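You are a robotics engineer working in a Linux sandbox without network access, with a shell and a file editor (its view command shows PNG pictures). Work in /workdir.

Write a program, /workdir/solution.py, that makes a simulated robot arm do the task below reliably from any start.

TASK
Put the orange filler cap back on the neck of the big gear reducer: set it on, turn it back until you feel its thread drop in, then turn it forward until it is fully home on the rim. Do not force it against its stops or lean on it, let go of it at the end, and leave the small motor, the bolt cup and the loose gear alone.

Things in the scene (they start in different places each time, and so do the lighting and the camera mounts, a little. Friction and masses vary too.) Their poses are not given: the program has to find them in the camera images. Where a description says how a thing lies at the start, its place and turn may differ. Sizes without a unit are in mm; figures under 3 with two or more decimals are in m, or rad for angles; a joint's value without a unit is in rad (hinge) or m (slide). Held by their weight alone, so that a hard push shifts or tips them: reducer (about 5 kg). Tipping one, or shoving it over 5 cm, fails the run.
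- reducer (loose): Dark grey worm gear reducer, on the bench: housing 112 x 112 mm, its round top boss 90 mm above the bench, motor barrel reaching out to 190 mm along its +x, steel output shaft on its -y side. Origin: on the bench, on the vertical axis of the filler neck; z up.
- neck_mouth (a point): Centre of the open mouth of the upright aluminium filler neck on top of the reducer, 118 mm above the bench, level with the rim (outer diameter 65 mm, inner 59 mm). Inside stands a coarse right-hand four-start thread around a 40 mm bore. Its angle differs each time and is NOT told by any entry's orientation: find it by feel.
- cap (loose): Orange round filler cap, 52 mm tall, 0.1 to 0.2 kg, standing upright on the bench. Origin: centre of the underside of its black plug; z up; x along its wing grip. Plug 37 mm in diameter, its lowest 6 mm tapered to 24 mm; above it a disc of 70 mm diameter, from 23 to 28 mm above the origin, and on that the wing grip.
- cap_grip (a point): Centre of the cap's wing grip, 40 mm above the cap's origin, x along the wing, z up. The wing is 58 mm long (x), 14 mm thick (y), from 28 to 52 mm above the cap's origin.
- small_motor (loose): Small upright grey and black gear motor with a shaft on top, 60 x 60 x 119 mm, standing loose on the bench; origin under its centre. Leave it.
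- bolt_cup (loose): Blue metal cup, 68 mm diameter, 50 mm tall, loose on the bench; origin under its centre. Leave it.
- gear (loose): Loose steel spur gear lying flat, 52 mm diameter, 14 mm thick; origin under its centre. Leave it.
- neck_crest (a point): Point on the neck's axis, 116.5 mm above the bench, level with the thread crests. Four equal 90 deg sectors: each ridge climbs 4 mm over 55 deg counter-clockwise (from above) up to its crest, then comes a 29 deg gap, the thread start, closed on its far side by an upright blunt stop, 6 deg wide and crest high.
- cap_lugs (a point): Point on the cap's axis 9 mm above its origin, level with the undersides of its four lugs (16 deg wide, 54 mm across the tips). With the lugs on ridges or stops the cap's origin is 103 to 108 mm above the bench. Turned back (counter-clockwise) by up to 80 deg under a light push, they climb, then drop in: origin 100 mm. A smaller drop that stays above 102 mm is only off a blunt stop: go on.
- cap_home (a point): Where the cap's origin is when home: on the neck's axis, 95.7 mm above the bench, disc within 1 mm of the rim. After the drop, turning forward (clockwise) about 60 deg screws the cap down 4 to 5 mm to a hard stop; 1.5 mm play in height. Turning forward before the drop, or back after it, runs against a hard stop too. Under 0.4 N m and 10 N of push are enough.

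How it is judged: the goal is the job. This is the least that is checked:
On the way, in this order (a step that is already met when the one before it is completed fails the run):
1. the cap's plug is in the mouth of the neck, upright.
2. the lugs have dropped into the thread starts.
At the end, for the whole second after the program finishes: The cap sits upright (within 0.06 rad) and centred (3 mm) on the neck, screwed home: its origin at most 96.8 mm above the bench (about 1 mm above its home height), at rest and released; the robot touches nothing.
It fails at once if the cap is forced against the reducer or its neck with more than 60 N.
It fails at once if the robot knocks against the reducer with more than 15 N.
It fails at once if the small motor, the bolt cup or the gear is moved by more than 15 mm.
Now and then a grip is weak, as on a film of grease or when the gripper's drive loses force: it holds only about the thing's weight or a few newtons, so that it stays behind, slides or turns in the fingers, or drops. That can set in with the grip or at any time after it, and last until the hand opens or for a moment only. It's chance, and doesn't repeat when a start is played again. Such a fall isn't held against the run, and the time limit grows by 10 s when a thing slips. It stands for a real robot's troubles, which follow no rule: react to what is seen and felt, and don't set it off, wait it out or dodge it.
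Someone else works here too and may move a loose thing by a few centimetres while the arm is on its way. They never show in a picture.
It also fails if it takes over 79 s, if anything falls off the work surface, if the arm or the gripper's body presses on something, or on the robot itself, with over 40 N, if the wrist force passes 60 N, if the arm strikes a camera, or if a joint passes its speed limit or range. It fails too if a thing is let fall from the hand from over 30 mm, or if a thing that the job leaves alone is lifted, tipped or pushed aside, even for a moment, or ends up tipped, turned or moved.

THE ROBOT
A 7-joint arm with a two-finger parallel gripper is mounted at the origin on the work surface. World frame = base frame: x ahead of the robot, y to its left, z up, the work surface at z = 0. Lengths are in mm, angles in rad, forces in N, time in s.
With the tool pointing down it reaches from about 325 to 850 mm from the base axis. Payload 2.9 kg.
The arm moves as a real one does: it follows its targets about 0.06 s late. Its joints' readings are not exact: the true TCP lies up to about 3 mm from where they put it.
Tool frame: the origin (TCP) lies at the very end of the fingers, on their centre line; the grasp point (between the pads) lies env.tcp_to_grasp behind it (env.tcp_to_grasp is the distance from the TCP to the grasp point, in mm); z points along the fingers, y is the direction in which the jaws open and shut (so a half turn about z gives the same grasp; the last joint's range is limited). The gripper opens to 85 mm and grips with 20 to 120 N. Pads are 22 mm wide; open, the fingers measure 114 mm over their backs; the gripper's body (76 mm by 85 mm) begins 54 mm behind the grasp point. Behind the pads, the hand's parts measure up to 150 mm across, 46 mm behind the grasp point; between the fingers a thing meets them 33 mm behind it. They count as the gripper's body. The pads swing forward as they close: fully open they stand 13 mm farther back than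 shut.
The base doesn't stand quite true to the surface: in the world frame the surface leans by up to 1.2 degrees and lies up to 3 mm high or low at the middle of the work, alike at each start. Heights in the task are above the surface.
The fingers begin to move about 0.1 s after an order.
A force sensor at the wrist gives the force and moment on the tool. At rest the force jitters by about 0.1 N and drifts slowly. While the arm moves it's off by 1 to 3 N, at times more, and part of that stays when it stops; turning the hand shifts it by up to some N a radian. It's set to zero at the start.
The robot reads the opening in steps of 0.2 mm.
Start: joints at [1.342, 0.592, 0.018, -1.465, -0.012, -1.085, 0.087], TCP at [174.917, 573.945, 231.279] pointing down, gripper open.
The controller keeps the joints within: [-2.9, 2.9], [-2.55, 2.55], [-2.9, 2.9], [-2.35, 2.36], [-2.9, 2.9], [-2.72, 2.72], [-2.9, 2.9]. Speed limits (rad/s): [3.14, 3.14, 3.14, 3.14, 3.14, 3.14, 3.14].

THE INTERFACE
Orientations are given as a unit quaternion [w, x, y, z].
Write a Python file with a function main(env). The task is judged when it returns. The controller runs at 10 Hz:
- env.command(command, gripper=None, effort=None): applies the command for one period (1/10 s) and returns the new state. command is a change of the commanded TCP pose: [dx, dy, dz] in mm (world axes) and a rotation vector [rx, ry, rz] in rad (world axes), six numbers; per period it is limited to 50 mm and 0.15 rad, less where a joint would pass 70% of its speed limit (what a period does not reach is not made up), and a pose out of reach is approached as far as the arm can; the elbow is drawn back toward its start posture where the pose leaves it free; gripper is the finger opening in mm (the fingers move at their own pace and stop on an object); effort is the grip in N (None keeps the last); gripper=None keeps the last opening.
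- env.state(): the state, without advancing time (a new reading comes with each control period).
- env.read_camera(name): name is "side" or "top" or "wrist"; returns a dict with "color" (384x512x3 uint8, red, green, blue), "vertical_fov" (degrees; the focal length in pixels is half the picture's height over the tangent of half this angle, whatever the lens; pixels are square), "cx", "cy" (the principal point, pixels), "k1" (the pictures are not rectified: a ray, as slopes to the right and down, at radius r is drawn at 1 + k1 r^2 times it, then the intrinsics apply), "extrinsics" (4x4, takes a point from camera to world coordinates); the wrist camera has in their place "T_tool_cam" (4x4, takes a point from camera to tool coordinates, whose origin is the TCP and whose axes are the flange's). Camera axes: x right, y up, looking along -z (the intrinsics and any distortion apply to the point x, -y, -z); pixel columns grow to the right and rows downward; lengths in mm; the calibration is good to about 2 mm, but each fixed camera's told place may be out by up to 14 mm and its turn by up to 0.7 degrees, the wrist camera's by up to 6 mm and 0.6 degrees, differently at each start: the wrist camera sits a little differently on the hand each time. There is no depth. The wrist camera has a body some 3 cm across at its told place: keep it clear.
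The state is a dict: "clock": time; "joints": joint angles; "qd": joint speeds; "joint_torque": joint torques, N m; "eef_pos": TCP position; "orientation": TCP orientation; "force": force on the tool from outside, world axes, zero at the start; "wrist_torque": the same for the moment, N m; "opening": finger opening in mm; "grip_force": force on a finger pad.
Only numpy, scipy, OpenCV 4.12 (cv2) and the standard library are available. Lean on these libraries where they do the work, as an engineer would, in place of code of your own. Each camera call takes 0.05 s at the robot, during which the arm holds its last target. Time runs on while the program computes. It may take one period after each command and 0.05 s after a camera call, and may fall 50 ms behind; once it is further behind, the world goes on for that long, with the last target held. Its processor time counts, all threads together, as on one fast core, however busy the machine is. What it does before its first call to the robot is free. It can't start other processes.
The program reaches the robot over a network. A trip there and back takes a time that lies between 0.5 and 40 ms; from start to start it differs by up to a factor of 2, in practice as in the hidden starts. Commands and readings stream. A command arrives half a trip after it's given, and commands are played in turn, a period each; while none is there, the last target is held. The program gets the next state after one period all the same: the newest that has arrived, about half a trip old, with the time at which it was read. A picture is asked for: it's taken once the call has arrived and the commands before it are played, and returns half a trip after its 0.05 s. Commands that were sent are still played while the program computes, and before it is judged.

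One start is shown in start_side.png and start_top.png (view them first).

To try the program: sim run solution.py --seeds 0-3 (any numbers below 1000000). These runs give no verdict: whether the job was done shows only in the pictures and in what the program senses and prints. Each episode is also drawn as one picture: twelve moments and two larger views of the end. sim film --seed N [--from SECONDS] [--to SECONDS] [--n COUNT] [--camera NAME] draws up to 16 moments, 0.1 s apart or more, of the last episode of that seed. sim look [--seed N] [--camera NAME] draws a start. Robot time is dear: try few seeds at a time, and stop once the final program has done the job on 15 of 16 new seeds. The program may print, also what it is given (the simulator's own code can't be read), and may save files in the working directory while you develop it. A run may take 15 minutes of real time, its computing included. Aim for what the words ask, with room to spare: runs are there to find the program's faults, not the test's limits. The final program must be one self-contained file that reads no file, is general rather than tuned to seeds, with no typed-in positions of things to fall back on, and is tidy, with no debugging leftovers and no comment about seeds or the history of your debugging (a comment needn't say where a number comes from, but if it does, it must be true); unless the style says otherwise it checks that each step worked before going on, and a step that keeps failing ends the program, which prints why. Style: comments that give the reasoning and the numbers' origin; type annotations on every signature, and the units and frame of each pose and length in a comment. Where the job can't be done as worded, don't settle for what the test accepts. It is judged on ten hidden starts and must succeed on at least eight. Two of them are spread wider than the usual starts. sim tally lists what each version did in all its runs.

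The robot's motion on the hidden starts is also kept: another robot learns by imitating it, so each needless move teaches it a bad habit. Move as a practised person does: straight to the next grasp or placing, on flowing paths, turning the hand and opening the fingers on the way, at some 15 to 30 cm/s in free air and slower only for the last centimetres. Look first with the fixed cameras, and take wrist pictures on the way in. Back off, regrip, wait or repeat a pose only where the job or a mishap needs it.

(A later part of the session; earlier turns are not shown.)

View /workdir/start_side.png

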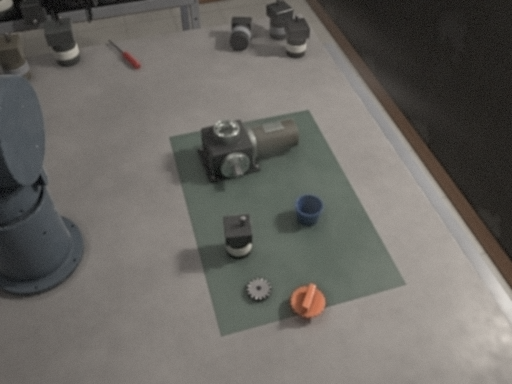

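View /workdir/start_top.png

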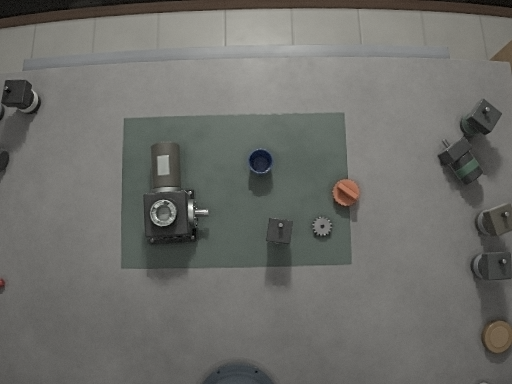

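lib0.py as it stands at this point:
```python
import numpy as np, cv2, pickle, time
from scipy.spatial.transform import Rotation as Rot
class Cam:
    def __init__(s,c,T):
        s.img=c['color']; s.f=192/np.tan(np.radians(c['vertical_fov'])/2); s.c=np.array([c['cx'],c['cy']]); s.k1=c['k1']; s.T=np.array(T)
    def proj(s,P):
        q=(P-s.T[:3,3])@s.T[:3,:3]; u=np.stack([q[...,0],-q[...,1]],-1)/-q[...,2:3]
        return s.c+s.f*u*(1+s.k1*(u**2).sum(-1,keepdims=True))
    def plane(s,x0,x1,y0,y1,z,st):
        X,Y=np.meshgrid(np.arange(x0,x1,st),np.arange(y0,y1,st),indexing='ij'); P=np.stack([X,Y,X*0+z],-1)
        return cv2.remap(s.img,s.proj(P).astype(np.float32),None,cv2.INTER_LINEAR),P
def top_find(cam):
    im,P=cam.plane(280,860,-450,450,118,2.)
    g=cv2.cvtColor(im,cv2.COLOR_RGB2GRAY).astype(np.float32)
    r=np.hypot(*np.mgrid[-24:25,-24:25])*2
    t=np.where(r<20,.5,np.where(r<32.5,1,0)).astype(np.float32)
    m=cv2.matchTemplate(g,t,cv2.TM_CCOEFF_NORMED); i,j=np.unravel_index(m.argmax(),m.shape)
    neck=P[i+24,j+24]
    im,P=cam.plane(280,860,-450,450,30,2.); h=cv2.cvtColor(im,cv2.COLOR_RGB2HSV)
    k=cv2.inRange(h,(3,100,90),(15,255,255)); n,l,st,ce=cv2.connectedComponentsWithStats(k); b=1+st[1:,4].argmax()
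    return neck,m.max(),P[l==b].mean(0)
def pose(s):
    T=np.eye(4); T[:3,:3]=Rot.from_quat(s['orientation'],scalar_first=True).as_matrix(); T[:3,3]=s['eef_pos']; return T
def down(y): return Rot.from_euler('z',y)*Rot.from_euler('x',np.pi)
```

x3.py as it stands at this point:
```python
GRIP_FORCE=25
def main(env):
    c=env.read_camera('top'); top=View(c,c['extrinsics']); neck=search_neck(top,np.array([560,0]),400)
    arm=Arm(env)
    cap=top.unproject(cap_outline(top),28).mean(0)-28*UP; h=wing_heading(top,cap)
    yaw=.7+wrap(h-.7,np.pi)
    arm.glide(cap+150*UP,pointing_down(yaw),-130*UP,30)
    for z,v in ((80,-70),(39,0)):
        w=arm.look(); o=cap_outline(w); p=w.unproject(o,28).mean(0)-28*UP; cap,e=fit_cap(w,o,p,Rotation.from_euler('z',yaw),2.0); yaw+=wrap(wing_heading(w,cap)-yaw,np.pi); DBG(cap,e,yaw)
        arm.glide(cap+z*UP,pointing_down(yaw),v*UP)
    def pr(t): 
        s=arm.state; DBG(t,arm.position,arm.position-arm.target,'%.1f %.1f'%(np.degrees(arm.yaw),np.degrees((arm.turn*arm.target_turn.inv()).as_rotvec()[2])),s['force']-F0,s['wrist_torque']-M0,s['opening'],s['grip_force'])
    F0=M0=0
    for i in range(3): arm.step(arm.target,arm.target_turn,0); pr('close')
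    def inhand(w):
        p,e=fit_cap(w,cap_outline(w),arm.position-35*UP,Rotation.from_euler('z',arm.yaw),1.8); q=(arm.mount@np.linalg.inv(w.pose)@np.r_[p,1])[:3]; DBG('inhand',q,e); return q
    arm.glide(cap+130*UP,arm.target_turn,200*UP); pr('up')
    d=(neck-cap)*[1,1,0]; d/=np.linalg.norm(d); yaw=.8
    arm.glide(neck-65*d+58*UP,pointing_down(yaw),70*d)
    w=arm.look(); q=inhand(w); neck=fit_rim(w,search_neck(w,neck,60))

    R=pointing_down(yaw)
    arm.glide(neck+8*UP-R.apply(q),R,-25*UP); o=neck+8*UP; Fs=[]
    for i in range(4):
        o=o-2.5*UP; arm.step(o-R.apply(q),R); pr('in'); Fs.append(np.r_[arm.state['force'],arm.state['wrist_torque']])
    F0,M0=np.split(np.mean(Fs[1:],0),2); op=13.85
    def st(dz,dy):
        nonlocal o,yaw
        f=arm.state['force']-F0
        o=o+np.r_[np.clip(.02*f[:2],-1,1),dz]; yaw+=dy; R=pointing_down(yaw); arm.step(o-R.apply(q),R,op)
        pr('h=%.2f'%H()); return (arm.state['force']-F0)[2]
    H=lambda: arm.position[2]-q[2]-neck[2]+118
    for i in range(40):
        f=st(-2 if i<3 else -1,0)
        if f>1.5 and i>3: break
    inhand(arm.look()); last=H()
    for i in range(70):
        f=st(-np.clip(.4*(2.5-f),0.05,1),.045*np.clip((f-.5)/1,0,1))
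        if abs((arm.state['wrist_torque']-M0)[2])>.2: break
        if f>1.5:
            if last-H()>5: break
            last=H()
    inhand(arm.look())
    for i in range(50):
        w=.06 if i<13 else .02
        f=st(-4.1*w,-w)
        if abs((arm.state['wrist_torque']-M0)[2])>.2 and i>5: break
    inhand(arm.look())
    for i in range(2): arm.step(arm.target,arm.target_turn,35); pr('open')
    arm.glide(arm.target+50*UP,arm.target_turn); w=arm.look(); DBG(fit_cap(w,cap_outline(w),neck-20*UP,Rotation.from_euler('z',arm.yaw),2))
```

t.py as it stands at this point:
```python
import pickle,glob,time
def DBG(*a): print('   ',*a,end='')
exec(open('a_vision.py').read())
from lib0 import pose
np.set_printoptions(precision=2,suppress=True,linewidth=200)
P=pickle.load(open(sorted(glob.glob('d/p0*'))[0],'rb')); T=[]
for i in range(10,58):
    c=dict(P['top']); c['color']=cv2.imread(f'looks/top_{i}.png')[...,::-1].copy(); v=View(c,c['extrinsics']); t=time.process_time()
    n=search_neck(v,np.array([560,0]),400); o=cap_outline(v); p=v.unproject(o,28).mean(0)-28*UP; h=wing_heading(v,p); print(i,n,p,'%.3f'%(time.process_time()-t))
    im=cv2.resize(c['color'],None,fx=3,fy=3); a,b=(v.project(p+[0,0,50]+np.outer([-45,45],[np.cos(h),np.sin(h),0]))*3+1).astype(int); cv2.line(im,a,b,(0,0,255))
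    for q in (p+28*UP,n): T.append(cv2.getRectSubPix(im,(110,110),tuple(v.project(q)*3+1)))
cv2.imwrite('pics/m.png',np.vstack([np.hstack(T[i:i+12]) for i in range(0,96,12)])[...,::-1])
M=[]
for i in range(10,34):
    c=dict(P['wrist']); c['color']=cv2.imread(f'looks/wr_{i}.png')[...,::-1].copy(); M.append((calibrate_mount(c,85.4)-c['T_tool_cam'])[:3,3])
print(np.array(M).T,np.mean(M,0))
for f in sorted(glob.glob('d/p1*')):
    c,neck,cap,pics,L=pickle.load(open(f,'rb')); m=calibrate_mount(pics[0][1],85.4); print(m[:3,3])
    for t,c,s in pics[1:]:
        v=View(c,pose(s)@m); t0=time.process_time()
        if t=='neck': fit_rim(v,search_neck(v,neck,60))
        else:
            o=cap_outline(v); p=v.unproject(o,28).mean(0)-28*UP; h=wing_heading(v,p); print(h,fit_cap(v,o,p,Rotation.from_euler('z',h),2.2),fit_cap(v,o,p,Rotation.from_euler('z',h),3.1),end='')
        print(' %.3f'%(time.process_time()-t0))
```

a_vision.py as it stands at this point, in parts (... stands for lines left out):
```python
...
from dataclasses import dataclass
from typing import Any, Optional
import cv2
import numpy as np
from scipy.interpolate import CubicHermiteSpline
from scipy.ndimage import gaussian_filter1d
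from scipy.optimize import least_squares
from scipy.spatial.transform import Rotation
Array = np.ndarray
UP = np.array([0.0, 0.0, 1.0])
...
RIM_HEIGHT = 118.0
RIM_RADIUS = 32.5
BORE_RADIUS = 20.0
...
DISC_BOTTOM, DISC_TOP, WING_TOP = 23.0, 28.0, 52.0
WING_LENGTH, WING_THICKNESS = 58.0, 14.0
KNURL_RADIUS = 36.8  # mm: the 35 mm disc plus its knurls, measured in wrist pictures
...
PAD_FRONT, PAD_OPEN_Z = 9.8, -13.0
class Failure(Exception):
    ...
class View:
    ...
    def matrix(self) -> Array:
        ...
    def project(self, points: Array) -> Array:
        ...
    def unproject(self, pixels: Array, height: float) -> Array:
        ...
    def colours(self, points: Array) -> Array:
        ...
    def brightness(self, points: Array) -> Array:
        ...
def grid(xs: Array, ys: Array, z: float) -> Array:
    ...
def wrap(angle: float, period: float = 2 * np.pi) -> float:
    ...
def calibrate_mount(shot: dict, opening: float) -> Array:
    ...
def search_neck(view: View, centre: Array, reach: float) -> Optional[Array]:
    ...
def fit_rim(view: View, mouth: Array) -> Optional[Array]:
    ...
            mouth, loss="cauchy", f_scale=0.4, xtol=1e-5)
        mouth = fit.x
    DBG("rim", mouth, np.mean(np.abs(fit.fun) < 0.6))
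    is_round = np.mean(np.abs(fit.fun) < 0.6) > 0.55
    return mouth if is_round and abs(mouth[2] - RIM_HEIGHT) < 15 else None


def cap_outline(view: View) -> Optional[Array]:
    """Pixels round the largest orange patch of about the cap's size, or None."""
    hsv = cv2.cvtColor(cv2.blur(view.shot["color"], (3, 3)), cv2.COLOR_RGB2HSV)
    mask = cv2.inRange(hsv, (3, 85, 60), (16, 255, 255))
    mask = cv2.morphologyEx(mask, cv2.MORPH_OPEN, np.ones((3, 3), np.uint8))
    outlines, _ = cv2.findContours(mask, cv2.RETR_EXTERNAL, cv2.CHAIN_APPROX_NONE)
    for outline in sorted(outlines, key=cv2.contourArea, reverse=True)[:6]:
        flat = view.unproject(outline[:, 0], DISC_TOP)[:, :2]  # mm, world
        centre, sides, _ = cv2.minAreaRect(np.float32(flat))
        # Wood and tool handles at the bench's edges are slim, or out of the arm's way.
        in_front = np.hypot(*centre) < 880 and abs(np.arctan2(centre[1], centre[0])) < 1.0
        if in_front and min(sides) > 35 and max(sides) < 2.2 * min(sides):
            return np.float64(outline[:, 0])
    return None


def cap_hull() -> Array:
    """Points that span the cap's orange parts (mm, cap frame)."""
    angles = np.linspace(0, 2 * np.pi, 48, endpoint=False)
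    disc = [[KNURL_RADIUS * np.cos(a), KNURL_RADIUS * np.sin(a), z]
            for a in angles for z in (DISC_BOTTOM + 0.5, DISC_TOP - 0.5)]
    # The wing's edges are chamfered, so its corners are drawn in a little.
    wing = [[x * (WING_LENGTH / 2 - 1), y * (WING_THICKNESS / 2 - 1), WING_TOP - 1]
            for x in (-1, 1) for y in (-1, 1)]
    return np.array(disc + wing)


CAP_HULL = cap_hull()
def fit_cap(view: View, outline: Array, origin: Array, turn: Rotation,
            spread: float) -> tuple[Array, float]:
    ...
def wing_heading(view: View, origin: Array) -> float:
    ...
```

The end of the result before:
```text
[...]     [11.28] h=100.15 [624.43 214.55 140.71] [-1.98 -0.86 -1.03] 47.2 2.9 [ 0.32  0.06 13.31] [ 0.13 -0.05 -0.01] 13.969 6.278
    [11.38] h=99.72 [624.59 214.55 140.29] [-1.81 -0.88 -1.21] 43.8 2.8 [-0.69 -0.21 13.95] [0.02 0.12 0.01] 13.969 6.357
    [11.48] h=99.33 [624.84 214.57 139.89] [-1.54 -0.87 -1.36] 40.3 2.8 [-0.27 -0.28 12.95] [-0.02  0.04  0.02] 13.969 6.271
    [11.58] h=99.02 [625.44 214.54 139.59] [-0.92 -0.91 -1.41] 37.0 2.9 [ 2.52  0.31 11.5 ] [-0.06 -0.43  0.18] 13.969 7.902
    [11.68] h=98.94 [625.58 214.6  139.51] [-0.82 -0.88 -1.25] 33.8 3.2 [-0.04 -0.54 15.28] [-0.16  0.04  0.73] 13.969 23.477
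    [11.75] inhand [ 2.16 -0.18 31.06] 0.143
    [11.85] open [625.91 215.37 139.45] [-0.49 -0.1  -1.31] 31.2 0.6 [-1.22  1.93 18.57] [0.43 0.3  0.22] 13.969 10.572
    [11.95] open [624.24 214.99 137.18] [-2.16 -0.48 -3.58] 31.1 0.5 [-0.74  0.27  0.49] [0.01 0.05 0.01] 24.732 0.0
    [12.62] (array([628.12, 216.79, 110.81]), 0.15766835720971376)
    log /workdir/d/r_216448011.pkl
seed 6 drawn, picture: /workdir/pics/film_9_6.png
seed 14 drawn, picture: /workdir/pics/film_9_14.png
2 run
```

```bash
cd /workdir; python3 - <<'E'
s=open('/workdir/x3.py').read().replace("; pr('close')","").replace("; pr('up')","").replace("; pr('in')","")
i=s.index("    for i in range(40):"); j=s.index("    for i in range(2): arm.step(arm.target,arm.target_turn,35)")
a=s[:i].replace('op=13.85','op=13.91').replace("o=o-2.5*UP;","o=o-2.5*UP; yaw+=.035; R=pointing_down(yaw);").replace("yaw=.8","yaw=.38")+'''
    for i in range(40):
        f=st(-2 if i<3 else -1,.035)
        if f>2.5 and i>3: break
    last=H()
    for i in range(70):
        f=st(-np.clip(.3*(3.5-f),0.03,1)+np.clip(.15*(f-9),0,2),.035*np.clip((f-1)/1.5,0.15,1))
        if abs((arm.state['wrist_torque']-M0)[2])>.2+.01*f: break
        if f>2.5:
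            if last-H()>5: break
            last=H()
    inhand(arm.look())
    for i in range(50):
        w=.06 if i<13 else .02
        f=st(-4.1*w,-w)
        if abs((arm.state['wrist_torque']-M0)[2])>.2 and i>2: break
'''+s[j:]
open('/workdir/x4.py','w').write(a)
a=s[:i].replace('(39,0)','(35,0)')+'''
    for i in range(40):
        f=st(-2 if i<3 else -1,0)
        if H()<108.5: break
    op=17
    st(0,0);st(1,0.04);st(1,0.04)
    for i in range(90):
        f=st(.12+np.clip(.15*(f-3),0,2),.025)
        if abs((arm.state['wrist_torque']-M0)[2])>.1+.01*max(f,0): break
    inhand(arm.look())
    for i in range(60):
        w=.06 if i<19 else .02
        f=st(-6*w,-w)
        if abs((arm.state['wrist_torque']-M0)[2])>.2 and i>2: break
'''+s[j:]
open('/workdir/x5.py','w').write(a)
E
cat dev_head.py a_vision.py b_arm.py x4.py dev_tail.py > dev.py; sim run dev.py --seeds 6,14
```

```bash
cd /workdir; cat dev_head.py a_vision.py b_arm.py x5.py dev_tail.py > dev.py; sim run dev.py --seeds 14
```

```text
seed 6: ran (12.07 s)
  peaks (forces smoothed over 0.04 s; joint_speed as a share of its limit): {'wrist_N': 29.55, 'joint_speed': 0.22}
  printed:
    [0.06] neck score 0.812
    [3.79] [478.44 -83.59  -3.27] 0.216 -0.56
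    [4.37] [478.92 -83.72  -1.49] 0.224 -0.562
    [7.13] inhand [ 1.96 -0.63 34.88] 0.224
    [7.13] neck score 0.639
    [7.13] rim [516.47 198.32 119.74] 0.944
    [8.23] h=118.59 [515.57 201.28 155.21] [0.45 4.52 4.59] 30.7 -1.1 [ 0.05  0.01 -0.49] [-0.02  0.03 -0.  ] 13.282 27.311
    [8.33] h=116.49 [515.65 201.29 153.11] [0.47 4.58 4.49] 32.7 -1.1 [-0.59  0.23  0.22] [-0.01  0.03 -0.  ] 13.969 4.754
    [8.43] h=114.61 [515.81 201.24 151.23] [0.58 4.56 4.61] 34.7 -1.1 [-0.07  0.6  -0.03] [-0.    0.02 -0.  ] 13.969 4.722
    [8.53] h=112.80 [515.81 200.95 149.42] [0.53 4.3  3.8 ] 36.7 -1.1 [-0.81 -0.48  1.42] [-0.21  0.07 -0.  ] 13.969 3.188
    [8.63] h=111.98 [515.96 200.44 148.6 ] [0.63 3.84 3.98] 38.7 -1.1 [-0.79 -1.68  2.87] [-0.38  0.1  -0.01] 13.969 3.368
    [8.73] h=111.26 [516.1  199.97 147.89] [0.73 3.44 3.45] 40.7 -1.1 [-0.73 -2.5   4.71] [-0.61  0.11 -0.02] 13.969 3.543
    [8.83] h=110.66 [516.01 199.49 147.28] [0.59 3.04 2.88] 42.7 -1.1 [-0.76 -3.13  5.47] [-0.75  0.09 -0.02] 13.969 3.684
    [8.93] h=109.82 [515.75 199.44 146.44] [0.28 3.09 2.07] 44.7 -1.1 [-0.58 -2.11  0.99] [-0.66  0.01 -0.01] 13.969 3.625
    [9.03] h=109.11 [515.85 199.26 145.73] [0.38 2.96 2.11] 46.1 -0.0 [-0.21 -2.33  0.85] [-0.58  0.03 -0.01] 13.969 3.864
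    [9.13] h=108.37 [516.14 199.65 145.  ] [0.67 3.4  2.17] 46.7 0.2 [-0.32 -2.76  0.66] [-0.71  0.01 -0.01] 13.969 4.589
    [9.23] h=107.84 [516.38 199.63 144.47] [0.9  3.45 2.5 ] 47.1 0.4 [-0.64 -2.86  0.85] [-0.69  0.06 -0.01] 13.969 4.507
    [9.33] h=106.37 [516.69 198.95 143.  ] [1.22 2.82 1.82] 47.2 0.2 [ 0.48  0.33 -0.08] [-0.01  0.   -0.01] 13.969 2.953
    [9.43] h=104.94 [516.58 196.66 141.57] [1.09 0.53 1.39] 47.2 -0.1 [-0.8   0.45  2.98] [ 0.03  0.1  -0.  ] 13.969 3.385
    [9.50] inhand [ 1.6  -0.09 33.91] 0.173
    [9.60] h=103.86 [516.41 195.41 140.48] [ 1.09 -0.82  0.55] 46.3 2.4 [-1.55  6.29 12.44] [1.32 0.31 0.15] 13.969 7.49
    [9.70] h=103.55 [515.34 195.48 140.17] [ 0.15 -0.93  0.49] 43.1 2.6 [ 1.65 10.82 22.3 ] [ 2.36 -0.42  0.39] 13.969 16.53
    [9.80] h=103.47 [515.29 195.8  140.09] [ 0.18 -0.9   0.65] 40.0 3.0 [-1.62  9.3  27.42] [2.05 0.29 0.93] 13.969 31.635
    [9.90] h=103.43 [515.78 195.37 140.05] [ 0.79 -1.59  0.86] 36.6 3.0 [-2.03  6.83 29.94] [1.36 0.3  1.03] 13.969 34.262
    [10.00] open [516.37 194.34 139.9 ] [ 1.39 -2.62  0.7 ] 34.0 0.4 [-1.02  2.62 29.47] [0.58 0.16 0.29] 13.969 15.124
    [10.10] open [513.15 192.86 136.39] [-1.83 -4.1  -2.81] 33.5 -0.0 [-1.78 -0.2  -0.39] [-0.06  0.15 -0.01] 24.732 0.0
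    [10.77] (array([517.81, 195.19, 107.19]), 0.22274613749563563)
    log /workdir/d/r_216510426.pkl
seed 14: stopped at 8.55 s: the program stopped with an error, or used up its computing time (8.55 s)
  peaks (forces smoothed over 0.04 s; joint_speed as a share of its limit): {'wrist_N': 9.74, 'joint_speed': 0.2}
  printed:
    Traceback (most recent call last):
      File "/workdir/dev.py", line 346, in main
        try: _main(e)
             ~~~~~^^^
      File "/workdir/dev.py", line 303, in main
        w=arm.look(); q=inhand(w); neck=fit_rim(w,search_neck(w,neck,60))
                                        ~~~~~~~^^^^^^^^^^^^^^^^^^^^^^^^^^
      File "/workdir/dev.py", line 137, in fit_rim
        points = mouth + spokes[:, None] * (RIM_RADIUS + np.arange(-width, width, 0.1))[:, None]
                 ~~~~~~^~~~~~~~~~~~~~~~~~~~~~~~~~~~~~~~~~~~~~~~~~~~~~~~~~~~~~~~~~~~~~~~~~~~~~~~~
    TypeError: unsupported operand type(s) for +: 'NoneType' and 'float'
    [0.06] neck score 0.766
    [4.70] [ 690.41 -199.59    2.1 ] 0.268 -0.129
    [5.28] [ 690.53 -199.62    0.9 ] 0.204 -0.123
    [8.54] inhand [ 1.13 -0.29 34.99] 0.304
    [8.54] neck score 0.424
    log /workdir/d/r_216504741.pkl
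seed 6 drawn, picture: /workdir/pics/film_11_6.png
seed 14 drawn, picture: /workdir/pics/film_11_14.png
2 run
```

```text
seed 14: ran (21.09 s)
  peaks (forces smoothed over 0.04 s; joint_speed as a share of its limit): {'wrist_N': 9.83, 'joint_speed': 0.2}
  printed:
    [0.06] neck score 0.766
    [4.70] [ 690.41 -199.59    2.1 ] 0.268 -0.129
    [5.28] [ 690.53 -199.62    0.9 ] 0.204 -0.123
    [8.64] inhand [ 0.49 -0.04 32.93] 0.264
    [8.64] neck score 0.526
    [8.64] rim [626.94 215.99 120.98] 0.8
    [9.64] h=115.84 [627.64 215.66 151.74] [1.02 0.04 1.84] 45.7 -0.1 [-0.11 -0.18 -0.19] [ 0.01  0.   -0.  ] 13.511 25.259
    [9.74] h=113.79 [627.62 215.83 149.69] [1.01 0.22 1.79] 45.8 -0.1 [-0.39  0.13 -0.17] [ 0.    0.01 -0.  ] 13.511 25.258
    [9.84] h=111.99 [627.78 215.96 147.9 ] [1.17 0.34 1.99] 45.8 -0.1 [-0.13  0.16 -0.11] [ 0.01  0.01 -0.  ] 13.969 6.242
    [9.94] h=110.18 [627.76 216.06 146.08] [1.15 0.44 1.18] 45.8 -0.1 [-0.22  0.03 -0.26] [ 0.01  0.   -0.  ] 13.969 6.233
    [10.04] h=109.06 [627.46 215.97 144.97] [0.86 0.34 1.06] 45.8 -0.0 [-0.54  0.05 -0.07] [ 0.    0.01 -0.  ] 13.969 6.235
    [10.14] h=108.23 [627.34 215.73 144.14] [0.75 0.11 1.23] 45.8 -0.0 [-0.45 -0.56  1.51] [-0.11  0.07 -0.  ] 13.969 6.363
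    [10.24] h=107.15 [626.93 215.49 143.06] [ 0.34 -0.13  0.15] 45.8 -0.0 [-0.58 -0.61  0.09] [-0.12  0.07 -0.  ] 13.969 6.23
    [10.34] h=107.12 [626.86 215.79 143.03] [ 0.27  0.21 -0.88] 46.6 -1.5 [-0.06  0.13  1.34] [ 0.07  0.04 -0.  ] 16.946 0.187
    [10.44] h=107.07 [626.87 215.84 142.98] [ 0.27  0.26 -1.93] 48.6 -1.8 [-0.17 -0.83  2.21] [-0.1  -0.03 -0.02] 16.946 0.676
    [10.54] h=106.99 [626.89 218.48 142.9 ] [ 0.28  2.93 -2.13] 50.7 -1.2 [ 0.89 -3.02  4.78] [-0.66 -0.28 -0.05] 16.946 1.685
    [10.64] h=106.45 [627.13 217.9  142.36] [ 0.5   2.41 -3.06] 52.3 -1.0 [ 0.99 -2.79  5.21] [-0.58 -0.33 -0.05] 16.946 1.978
    [10.74] h=105.27 [626.34 217.54 141.17] [-0.32  2.12 -4.69] 53.7 -1.0 [ 1.58 -1.2   4.44] [-0.28 -0.36 -0.05] 16.946 1.876
    [10.84] h=106.24 [626.25 217.33 142.15] [-0.45  1.94 -4.05] 55.2 -1.0 [0.13 0.06 0.48] [-0.05 -0.04 -0.01] 16.946 0.366
    [10.94] h=108.48 [627.24 217.1  144.39] [ 0.52  1.71 -1.93] 56.6 -1.0 [-0.24  0.45  1.5 ] [ 0.02  0.05 -0.01] 16.946 0.194
    [11.04] h=109.91 [628.02 216.7  145.82] [ 1.29  1.31 -0.63] 58.0 -1.0 [-0.09  0.18  1.52] [ 0.01  0.04 -0.01] 16.946 0.232
    [11.14] h=110.36 [628.03 216.34 146.27] [ 1.3   0.95 -0.29] 59.5 -1.0 [0.02 0.4  1.45] [ 0.06 -0.04 -0.  ] 16.946 0.235
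    [11.24] h=110.57 [627.14 215.75 146.48] [ 0.4   0.36 -0.21] 60.9 -1.0 [-0.16 -0.1   1.03] [ 0.03 -0.   -0.01] 16.946 0.364
    [11.34] h=110.69 [627.1  215.59 146.59] [ 0.34  0.2  -0.21] 62.3 -1.0 [ 0.01 -0.1   1.43] [ 0.02 -0.   -0.01] 16.946 0.418
    [11.44] h=110.81 [626.9  215.52 146.71] [ 0.13  0.13 -0.21] 63.8 -1.0 [-0.27  0.37  1.28] [ 0.02  0.   -0.01] 16.946 0.361
    [11.54] h=110.97 [626.87 215.43 146.88] [ 0.09  0.05 -0.17] 65.2 -1.0 [-0.53 -0.42  0.89] [ 0.02  0.01 -0.01] 16.946 0.312
    [11.64] h=111.11 [626.8  215.42 147.02] [ 0.03  0.05 -0.14] 66.7 -1.0 [0.03 0.25 0.84] [ 0.02  0.01 -0.01] 16.946 0.311
    [11.74] h=111.26 [626.8  215.37 147.17] [ 0.01 -0.   -0.12] 68.1 -1.0 [-0.18 -0.31  1.08] [ 0.02  0.01 -0.01] 16.946 0.306
    [11.84] h=111.42 [626.82 215.37 147.33] [ 0.02  0.01 -0.07] 69.5 -1.0 [-0.14 -0.03  0.56] [ 0.01  0.   -0.01] 16.946 0.306
    [11.94] h=111.55 [626.83 215.38 147.46] [ 0.02  0.02 -0.06] 71.0 -1.0 [-0.33  0.05  0.74] [ 0.02  0.01 -0.01] 16.946 0.304
    [12.04] h=111.61 [626.79 215.36 147.52] [-0.02 -0.   -0.12] 72.4 -1.0 [-0.22  0.02  0.87] [ 0.02  0.02 -0.01] 16.946 0.31
    [12.14] h=111.79 [626.84 215.32 147.7 ] [ 0.03 -0.04 -0.06] 73.8 -1.0 [-0.24  0.28  0.6 ] [ 0.02  0.01 -0.01] 16.946 0.336
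    [12.24] h=111.90 [626.83 215.37 147.8 ] [ 0.01  0.01 -0.08] 75.3 -1.0 [-0.3   0.65  0.8 ] [ 0.02  0.   -0.01] 16.946 0.317
    [12.34] h=112.04 [626.85 215.36 147.95] [ 0.01 -0.01 -0.05] 76.7 -0.9 [-0.28  0.3   0.81] [ 0.02  0.01 -0.02] 16.946 0.314
    [12.44] h=112.17 [626.83 215.36 148.07] [-0.01 -0.01 -0.05] 78.1 -1.0 [-0.18 -0.    0.69] [ 0.02  0.01 -0.01] 16.946 0.331
    [12.54] h=112.25 [626.84 215.37 148.16] [-0.01 -0.01 -0.08] 79.5 -1.0 [-0.01 -0.31  0.73] [ 0.02  0.01 -0.01] 16.946 0.331
    [12.64] h=112.40 [626.88 215.36 148.3 ] [ 0.02 -0.   -0.06] 81.0 -1.0 [-0.17  0.09  1.16] [ 0.02  0.01 -0.01] 16.946 0.314
    [12.74] h=112.49 [626.86 215.33 148.4 ] [-0.   -0.04 -0.09] 82.4 -1.0 [-0.04  0.3   0.67] [ 0.01  0.02 -0.02] 16.946 0.345
    [12.84] h=112.63 [626.86 215.37 148.53] [-0.01 -0.   -0.07] 83.8 -0.9 [-0.04  0.2   0.68] [ 0.02  0.01 -0.01] 16.946 0.347
    [12.94] h=112.72 [626.88 215.37 148.62] [-0.01 -0.   -0.1 ] 85.3 -1.0 [-0.37  0.16  0.97] [ 0.01  0.01 -0.01] 16.946 0.36
    [13.04] h=112.84 [626.88 215.35 148.75] [-0.01 -0.04 -0.1 ] 86.7 -1.0 [-0.37  0.4   0.46] [ 0.01  0.01 -0.01] 16.946 0.341
    [13.14] h=112.99 [626.9  215.36 148.89] [-0.   -0.03 -0.07] 88.1 -1.0 [-0.05  0.23  0.89] [ 0.01  0.01 -0.02] 16.946 0.344
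    [13.24] h=113.11 [626.9  215.35 149.02] [-0.01 -0.05 -0.06] 89.6 -1.0 [-0.18  0.29  0.72] [ 0.    0.01 -0.01] 16.946 0.354
    [13.34] h=113.23 [626.93 215.36 149.14] [ 0.01 -0.04 -0.07] 91.0 -1.0 [-0.15 -0.44  0.77] [ 0.    0.01 -0.01] 16.946 0.355
    [13.44] h=113.31 [626.89 215.34 149.21] [-0.04 -0.05 -0.11] 92.4 -1.0 [-0.02 -0.58  0.92] [ 0.02  0.01 -0.01] 16.946 0.332
    [13.54] h=113.46 [626.94 215.38 149.37] [-0.   -0.01 -0.07] 93.9 -0.9 [-0.06 -0.12  0.89] [ 0.01  0.   -0.01] 16.946 0.301
    [13.64] h=113.57 [626.91 215.37 149.47] [-0.04 -0.01 -0.09] 95.3 -0.9 [-0.16  0.05  1.36] [-0.    0.02 -0.02] 16.946 0.31
    [13.74] h=113.71 [626.95 215.35 149.62] [-0.01 -0.04 -0.06] 96.7 -0.9 [-0.23 -0.47  1.07] [ 0.01  0.02 -0.01] 16.946 0.163
    [13.84] h=113.85 [626.97 215.43 149.76] [ 0.    0.05 -0.05] 98.2 -0.9 [-0.03 -0.45  0.88] [ 0.01  0.03 -0.01] 16.946 0.223
    [13.94] h=113.92 [626.87 215.36 149.83] [-0.1  -0.02 -0.09] 99.6 -0.9 [-0.34  0.06  1.37] [-0.01  0.07 -0.01] 16.946 0.198
    [14.04] h=114.01 [626.91 215.22 149.92] [-0.08 -0.16 -0.12] 101.0 -1.0 [-0.09 -0.22  0.65] [-0.05  0.06 -0.01] 16.946 0.417
    [14.14] h=114.14 [626.97 215.3  150.05] [-0.02 -0.07 -0.11] 102.5 -1.0 [-0.05 -0.31  0.62] [-0.04  0.06 -0.01] 16.946 0.336
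    [14.24] h=114.42 [627.21 215.53 150.32] [0.21 0.15 0.04] 103.9 -0.9 [-0.03  0.34  1.34] [ 0.01  0.   -0.  ] 16.946 0.0
    [14.34] h=114.57 [627.3  215.62 150.48] [0.29 0.23 0.07] 105.3 -0.9 [-0.4   0.09  0.81] [ 0.03  0.07 -0.01] 16.946 0.131
    [14.44] h=114.67 [627.47 215.64 150.58] [0.45 0.25 0.06] 106.8 -1.0 [-0.16  0.12  0.94] [ 0.01  0.02 -0.01] 16.946 0.282
    [14.54] h=114.77 [627.56 215.64 150.67] [0.53 0.24 0.03] 108.2 -1.0 [-0.87 -0.56  0.52] [ 0.    0.08 -0.02] 16.946 0.584
    [14.64] h=114.92 [626.94 215.44 150.83] [-0.08  0.04  0.07] 109.6 -1.0 [-0.53 -0.37  0.86] [ 0.04  0.07 -0.02] 16.946 0.579
    [14.74] h=114.85 [626.57 215.32 150.75] [-0.45 -0.08 -0.13] 111.1 -1.0 [-0.14  0.43  2.07] [ 0.16 -0.01 -0.05] 16.946 1.556
    [14.84] h=114.90 [626.53 215.37 150.81] [-0.5  -0.04 -0.19] 112.5 -1.0 [-0.17  0.87  1.52] [ 0.19  0.03 -0.11] 16.946 3.31
    [14.94] h=114.98 [626.59 215.38 150.88] [-0.45 -0.05 -0.24] 113.9 -1.0 [-0.77  0.68  1.46] [ 0.2   0.11 -0.2 ] 16.946 6.047
    [15.01] inhand [ 0.13 -0.37 50.07] 0.18
    [15.11] h=114.98 [626.63 215.4  150.88] [-0.36 -0.03  0.12] 114.0 2.5 [-0.62  1.8   1.2 ] [ 0.43  0.2  -0.19] 16.946 5.644
    [15.21] h=115.92 [625.89 212.8  151.83] [-1.06 -2.66  1.43] 110.9 2.9 [0.3  3.11 2.44] [ 0.72 -0.25 -0.06] 16.946 3.655
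    [15.31] h=117.95 [626.08 211.06 153.85] [-0.85 -4.45  3.81] 107.3 2.8 [0.17 0.41 0.21] [ 0.03 -0.01 -0.  ] 16.946 0.242
    [15.41] h=119.62 [627.21 210.98 155.53] [ 0.3  -4.52  5.85] 103.9 2.8 [-0.04 -0.42  2.16] [ 0.    0.01 -0.  ] 16.946 0.016
    [15.51] h=118.78 [626.9  211.15 154.68] [ 0.03 -4.34  5.36] 100.4 2.8 [ 0.1  -0.31  1.72] [0.01 0.02 0.  ] 16.946 0.0
    [15.61] h=118.13 [626.86 211.2  154.04] [ 0.01 -4.28  5.07] 97.0 2.8 [-0.27  0.41  1.7 ] [ 0.01  0.01 -0.01] 16.946 0.0
    [15.71] h=117.67 [626.93 211.24 153.58] [ 0.12 -4.25  4.97] 93.6 2.8 [-0.49 -0.01  1.33] [0.01 0.01 0.  ] 16.946 0.0
    [15.81] h=117.26 [626.96 211.38 153.16] [ 0.19 -4.1   4.92] 90.1 2.7 [-0.57  0.89  1.36] [ 0.    0.01 -0.  ] 16.946 0.0
    [15.91] h=116.87 [627.05 211.41 152.78] [ 0.31 -4.09  4.9 ] 86.7 2.7 [-0.35 -0.11  1.47] [-0.    0.04  0.  ] 16.946 0.111
    [16.01] h=116.45 [626.37 211.19 152.36] [-0.33 -4.31  4.84] 83.2 2.7 [-0.49  0.41  1.43] [0.01 0.02 0.  ] 16.946 0.021
    [16.11] h=116.02 [626.31 211.24 151.92] [-0.35 -4.27  4.76] 79.8 2.7 [-0.16 -0.08  1.67] [ 0.01  0.02 -0.  ] 16.946 0.032
    [16.21] h=115.63 [626.42 211.36 151.53] [-0.2  -4.16  4.73] 76.4 2.7 [0.08 0.1  1.35] [ 0.02  0.02 -0.  ] 16.946 0.039
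    [16.31] h=115.18 [626.53 211.45 151.09] [-0.07 -4.08  4.65] 72.9 2.7 [-0.42  0.06  1.3 ] [0.02 0.01 0.  ] 16.946 0.053
    [16.41] h=114.76 [626.58 211.55 150.67] [ 0.02 -3.98  4.59] 69.5 2.7 [-0.24 -0.24  1.75] [ 0.02  0.02 -0.  ] 16.946 0.064
    [16.51] h=114.40 [626.4  211.53 150.31] [-0.13 -4.01  4.59] 66.0 2.7 [-0.05  0.16  1.58] [ 0.01 -0.03 -0.  ] 16.946 0.038
    [16.61] h=113.97 [625.94 211.35 149.88] [-0.56 -4.21  4.52] 62.6 2.7 [0.15 0.65 1.72] [ 0.01  0.   -0.  ] 16.946 0.091
    [16.71] h=113.61 [626.03 211.49 149.52] [-0.45 -4.09  4.52] 59.1 2.7 [0.34 0.15 1.63] [ 0.02  0.01 -0.  ] 16.946 0.043
    [16.81] h=113.15 [626.12 211.55 149.06] [-0.34 -4.05  4.42] 55.7 2.7 [-0.73 -0.1   1.99] [ 0.01  0.02 -0.  ] 16.946 0.044
    [16.91] h=112.73 [626.22 211.71 148.64] [-0.2  -3.9   4.36] 52.3 2.7 [-0.34 -0.57  2.1 ] [ 0.03  0.03 -0.  ] 16.946 0.088
    [17.01] h=112.29 [626.26 211.86 148.2 ] [-0.15 -3.74  4.03] 49.7 1.2 [-0.38  0.36  1.66] [ 0.05  0.03 -0.  ] 16.946 0.101
    [17.11] h=111.83 [626.08 212.18 147.74] [-0.31 -3.44  3.7 ] 48.2 0.9 [-0.25 -0.28  1.73] [-0.01  0.01 -0.  ] 16.946 0.003
    [17.21] h=110.66 [626.28 213.33 146.57] [-0.1  -2.29  2.65] 47.0 0.8 [-0.11 -0.2   1.32] [-0.01 -0.   -0.  ] 16.946 0.038
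    [17.31] h=108.95 [625.89 214.26 144.86] [-0.48 -1.36  1.06] 45.8 0.8 [-0.17  0.12  1.38] [-0.   -0.01 -0.  ] 16.946 0.043
    [17.41] h=107.95 [625.58 214.92 143.86] [-0.77 -0.71  0.17] 44.6 0.8 [-0.02  0.25  1.73] [-0. -0. -0.] 16.946 0.042
    [17.51] h=107.67 [625.59 215.22 143.58] [-0.76 -0.42  0.02] 43.5 0.8 [-0.    0.09  1.84] [-0.02  0.01  0.  ] 16.946 0.043
    [17.61] h=107.63 [625.62 215.34 143.54] [-0.72 -0.31  0.1 ] 42.3 0.8 [-0.27 -0.3   1.39] [-0. -0. -0.] 16.946 0.041
    [17.71] h=107.52 [625.59 215.39 143.43] [-0.74 -0.26  0.11] 41.1 0.8 [-0.18  0.25  1.84] [-0.   -0.01 -0.  ] 16.946 0.037
    [17.81] h=107.40 [625.53 215.41 143.31] [-0.79 -0.25  0.11] 40.0 0.7 [-0.54  0.26  1.63] [ 0. -0.  0.] 16.946 0.031
    [17.91] h=107.30 [625.5  215.37 143.21] [-0.8  -0.31  0.13] 38.8 0.7 [-0.57 -0.03  1.94] [ 0.   -0.01  0.  ] 16.946 0.031
    [18.01] h=107.15 [625.45 215.33 143.06] [-0.83 -0.35  0.09] 37.7 0.7 [-0.05 -0.2   1.68] [ 0.01 -0.    0.  ] 16.946 0.03
    [18.11] h=107.10 [625.42 215.38 143.01] [-0.86 -0.31  0.16] 36.5 0.7 [ 0.37 -0.    1.6 ] [ 0.01  0.01 -0.  ] 16.946 0.031
    [18.21] h=107.02 [625.38 215.37 142.93] [-0.9  -0.32  0.2 ] 35.4 0.7 [-0.05  0.02  1.65] [0.01 0.01 0.  ] 16.946 0.029
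    [18.31] h=106.90 [625.34 215.35 142.81] [-0.93 -0.35  0.21] 34.2 0.7 [-0.26 -0.16  1.6 ] [0.02 0.   0.  ] 16.946 0.031
    [18.41] h=106.83 [625.31 215.36 142.74] [-0.95 -0.35  0.25] 33.1 0.7 [-0.02 -0.56  1.5 ] [-0.02  0.    0.  ] 16.946 0.158
    [18.51] h=106.76 [625.39 215.26 142.66] [-0.87 -0.44  0.3 ] 31.9 0.7 [-0.63 -0.37  1.87] [-0.12  0.07  0.  ] 16.946 0.446
    [18.61] h=106.66 [626.15 215.41 142.57] [-0.09 -0.3   0.33] 30.8 0.7 [-1.24 -1.26  2.21] [-0.27  0.21  0.04] 16.946 1.55
    [18.71] h=106.65 [626.21 215.33 142.55] [ 0.01 -0.36  0.43] 29.7 0.7 [-1.52 -2.11  2.97] [-0.42  0.33  0.08] 16.946 2.698
    [18.81] h=106.58 [626.22 215.28 142.49] [ 0.05 -0.38  0.49] 28.5 0.8 [-2.59 -2.24  3.92] [-0.58  0.55  0.13] 16.946 4.285
    [18.91] h=106.58 [626.29 215.2  142.49] [ 0.17 -0.42  0.61] 27.4 0.8 [-3.43 -3.1   4.8 ] [-0.7   0.77  0.21] 16.946 6.566
    [19.01] open [626.4  215.19 142.47] [ 0.29 -0.43  0.58] 26.7 0.0 [-4.46 -3.19  5.84] [-0.74  0.93  0.25] 16.946 8.64
    [19.11] open [627.82 216.5  142.33] [1.71 0.88 0.44] 26.4 -0.3 [-0.27 -0.03  1.39] [ 0.02  0.01 -0.  ] 27.938 0.0
    [19.78] (array([627.99, 215.95, 103.02]), 0.36019231066377116)
    log /workdir/d/r_216544378.pkl
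seed 14 drawn, picture: /workdir/pics/film_12_14.png
1 run
```

```bash
cd /workdir; cat > show.py <<'E'
import sys,pickle,cv2,numpy as np
I=[]
for a in sys.argv[1:]:
    f,_,k=a.partition(':'); P=pickle.load(open(f'd/r_{f}.pkl','rb'))[1]
    for i in (map(int,k.split(',')) if k else range(2,len(P))):
        im=P[i][1]['color'][...,::-1].copy(); cv2.putText(im,'%d %.1f'%(i,P[i][2]['clock']),(5,20),0,.6,(0,255,255),2); I.append(im)
while len(I)%3: I.append(I[0]*0)
cv2.imwrite('pics/m.png',np.vstack([np.hstack(I[i:i+3]) for i in range(0,len(I),3)]))
E
python3 show.py 216544378 216504741:4
```

View /workdir/pics/m.png

View /workdir/pics/film_12_14.png

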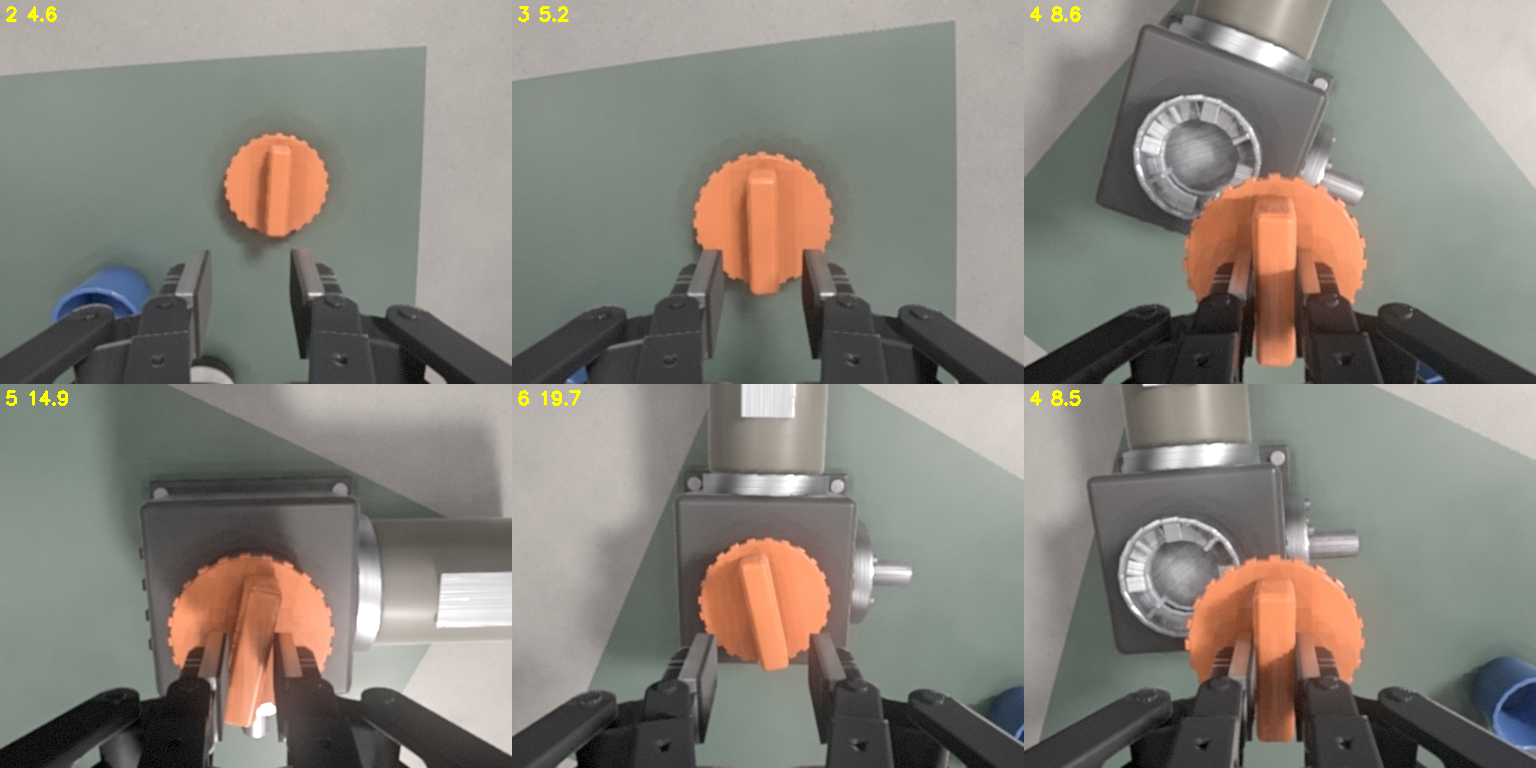

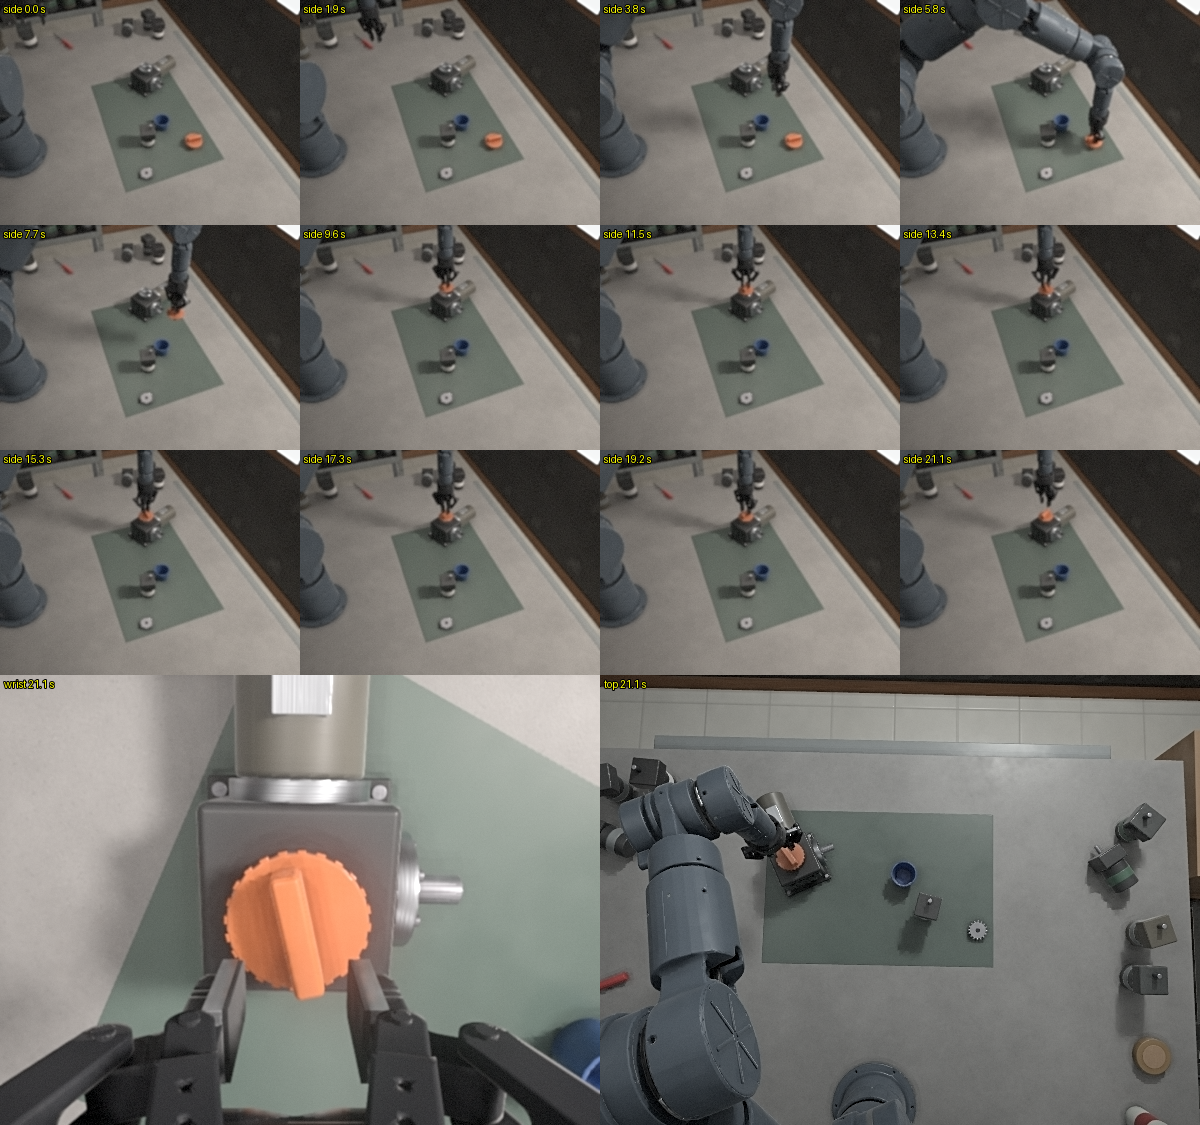

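```bash
cd /workdir; python3 - <<'E'
s=open('a_vision.py').read()
i=s.index("def cap_outline"); j=s.index("def cap_hull")
s=s[:i]+'''def cap_outline(view: View) -> Optional[Array]:
    """Pixels round the largest orange patch of about the cap's size, or None."""
    picture = cv2.blur(view.shot["color"], (3, 3))
    orange = cv2.inRange(cv2.cvtColor(picture, cv2.COLOR_RGB2HSV), (3, 85, 60), (16, 255, 255))
    _, labels, stats, _ = cv2.connectedComponentsWithStats(orange)
    warmth = np.int16(picture[..., 0]) - picture[..., 2]
    for label in 1 + np.argsort(-stats[1:, cv2.CC_STAT_AREA])[:6]:
        # Cutting at half the patch's own colour puts the edge alike on any background.
        patch = labels == label
        patch &= warmth > np.median(warmth[patch]) / 2
        outlines, _ = cv2.findContours(np.uint8(patch), cv2.RETR_EXTERNAL, cv2.CHAIN_APPROX_NONE)
        outline = np.float64(max(outlines, key=cv2.contourArea)[:, 0])
        centre, sides, _ = cv2.minAreaRect(np.float32(view.unproject(outline, DISC_TOP)[:, :2]))
        # Wood and tool handles at the bench's edges are slim, or outside the work area.
        in_front = np.hypot(*centre) < 880 and abs(np.arctan2(centre[1], centre[0])) < 1.0
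        if in_front and min(sides) > 35 and max(sides) < 2.2 * min(sides):
            return outline
    return None


'''+s[j:]
open('a_vision.py','w').write(s)
E
cat > t.py <<'E'
import pickle,glob,time
def DBG(*a): pass
exec(open('a_vision.py').read())
from lib0 import pose
np.set_printoptions(precision=2,suppress=True,linewidth=200)
def rep(v,t):
    global KNURL_RADIUS,CAP_HULL
    r=[]
    for KNURL_RADIUS in (36.0,36.5):
        CAP_HULL=cap_hull(); o=cap_outline(v); p=v.unproject(o,28).mean(0)-28*UP
        p,e=fit_cap(v,o,p,Rotation.from_euler('z',np.arctan2(v.pose[1,1],v.pose[0,1])),1.8); h=wing_heading(v,p); r+=fit_cap(v,o,p,Rotation.from_euler('z',h),1.8)
    print(t,r[0],r[2],'%.2f'%r[1])
for f in sorted(glob.glob('d/p1*')):
    c,neck,cap,pics,L=pickle.load(open(f,'rb')); m=calibrate_mount(pics[0][1],85.4)
    for t,c,s in pics[7:]: rep(View(c,pose(s)@m),'%.1f'%s['eef_pos'][2])
for f in ('216160711','216448011','216544378'):
    P=pickle.load(open(f'd/r_{f}.pkl','rb'))[1]; m=calibrate_mount(P[1][1],85.4); print(f)
    for n,c,a,b in P[2:]:
        T=.75*pose(a)+.25*pose(b); rep(View(c,T@m),'%.1f'%T[2,3])
E
python3 t.py
```

```text
196.6 [479.42 -84.09  -0.5 ] [478.51 -84.06  -4.8 ] 0.14
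144.4 [479.29 -84.53  -0.72] [479.2  -83.64  -4.3 ] 0.16
147.4 [477.53 -83.46  -2.06] [477.16 -84.27  -5.7 ] 0.21
85.2 [479.26 -83.41   0.81] [478.94 -84.23  -1.92] 0.16
194.6 [638.75 -63.48   0.47] [637.8  -63.68  -3.86] 0.14
142.5 [635.44 -64.54  -1.8 ] [635.34 -63.85  -5.44] 0.25
149.4 [638.18 -62.42  -1.8 ] [637.81 -63.5   -5.54] 0.18
83.9 [638.53 -62.27   2.71] [638.21 -63.35  -0.05] 0.19
216160711
159.0 [479.21 -83.48  -1.68] [478.45 -82.92  -5.46] 0.18
82.0 [479.8  -83.69  -0.4 ] [479.03 -83.19  -3.1 ] 0.15
180.3 [503.57 128.16 151.08] [502.94 127.54 149.12] 0.15
141.2 [513.61 198.08 112.35] [513.86 197.23 110.39] 0.18
137.0 [515.57 197.37 108.22] [514.93 196.78 106.26] 0.10
187.1 [515.18 197.49 107.68] [514.52 196.91 105.02] 0.16
216448011
157.5 [ 690.89 -199.72    1.93] [ 689.98 -199.88   -1.83] 0.17
83.7 [ 691.11 -199.69    2.22] [ 690.19 -199.56   -0.51] 0.15
180.8 [633.16 164.86 146.34] [632.51 164.21 144.25] 0.19
147.9 [629.38 217.28 114.9 ] [628.74 216.63 112.84] 0.12
143.1 [628.63 217.53 109.88] [628.07 216.79 107.82] 0.15
139.5 [627.78 216.01 109.59] [627.01 215.52 107.57] 0.14
191.6 [627.99 216.31 110.06] [627.19 215.81 107.32] 0.12
216544378
157.5 [ 690.89 -199.72    1.93] [ 689.98 -199.88   -1.83] 0.17
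83.7 [ 691.11 -199.69    2.22] [ 690.19 -199.56   -0.51] 0.15
180.9 [633.21 165.01 150.9 ] [632.56 164.35 148.89] 0.17
150.9 [626.09 215.85 104.96] [626.45 214.98 102.72] 0.22
192.6 [627.67 215.59 100.45] [626.83 215.18  97.56] 0.15
```

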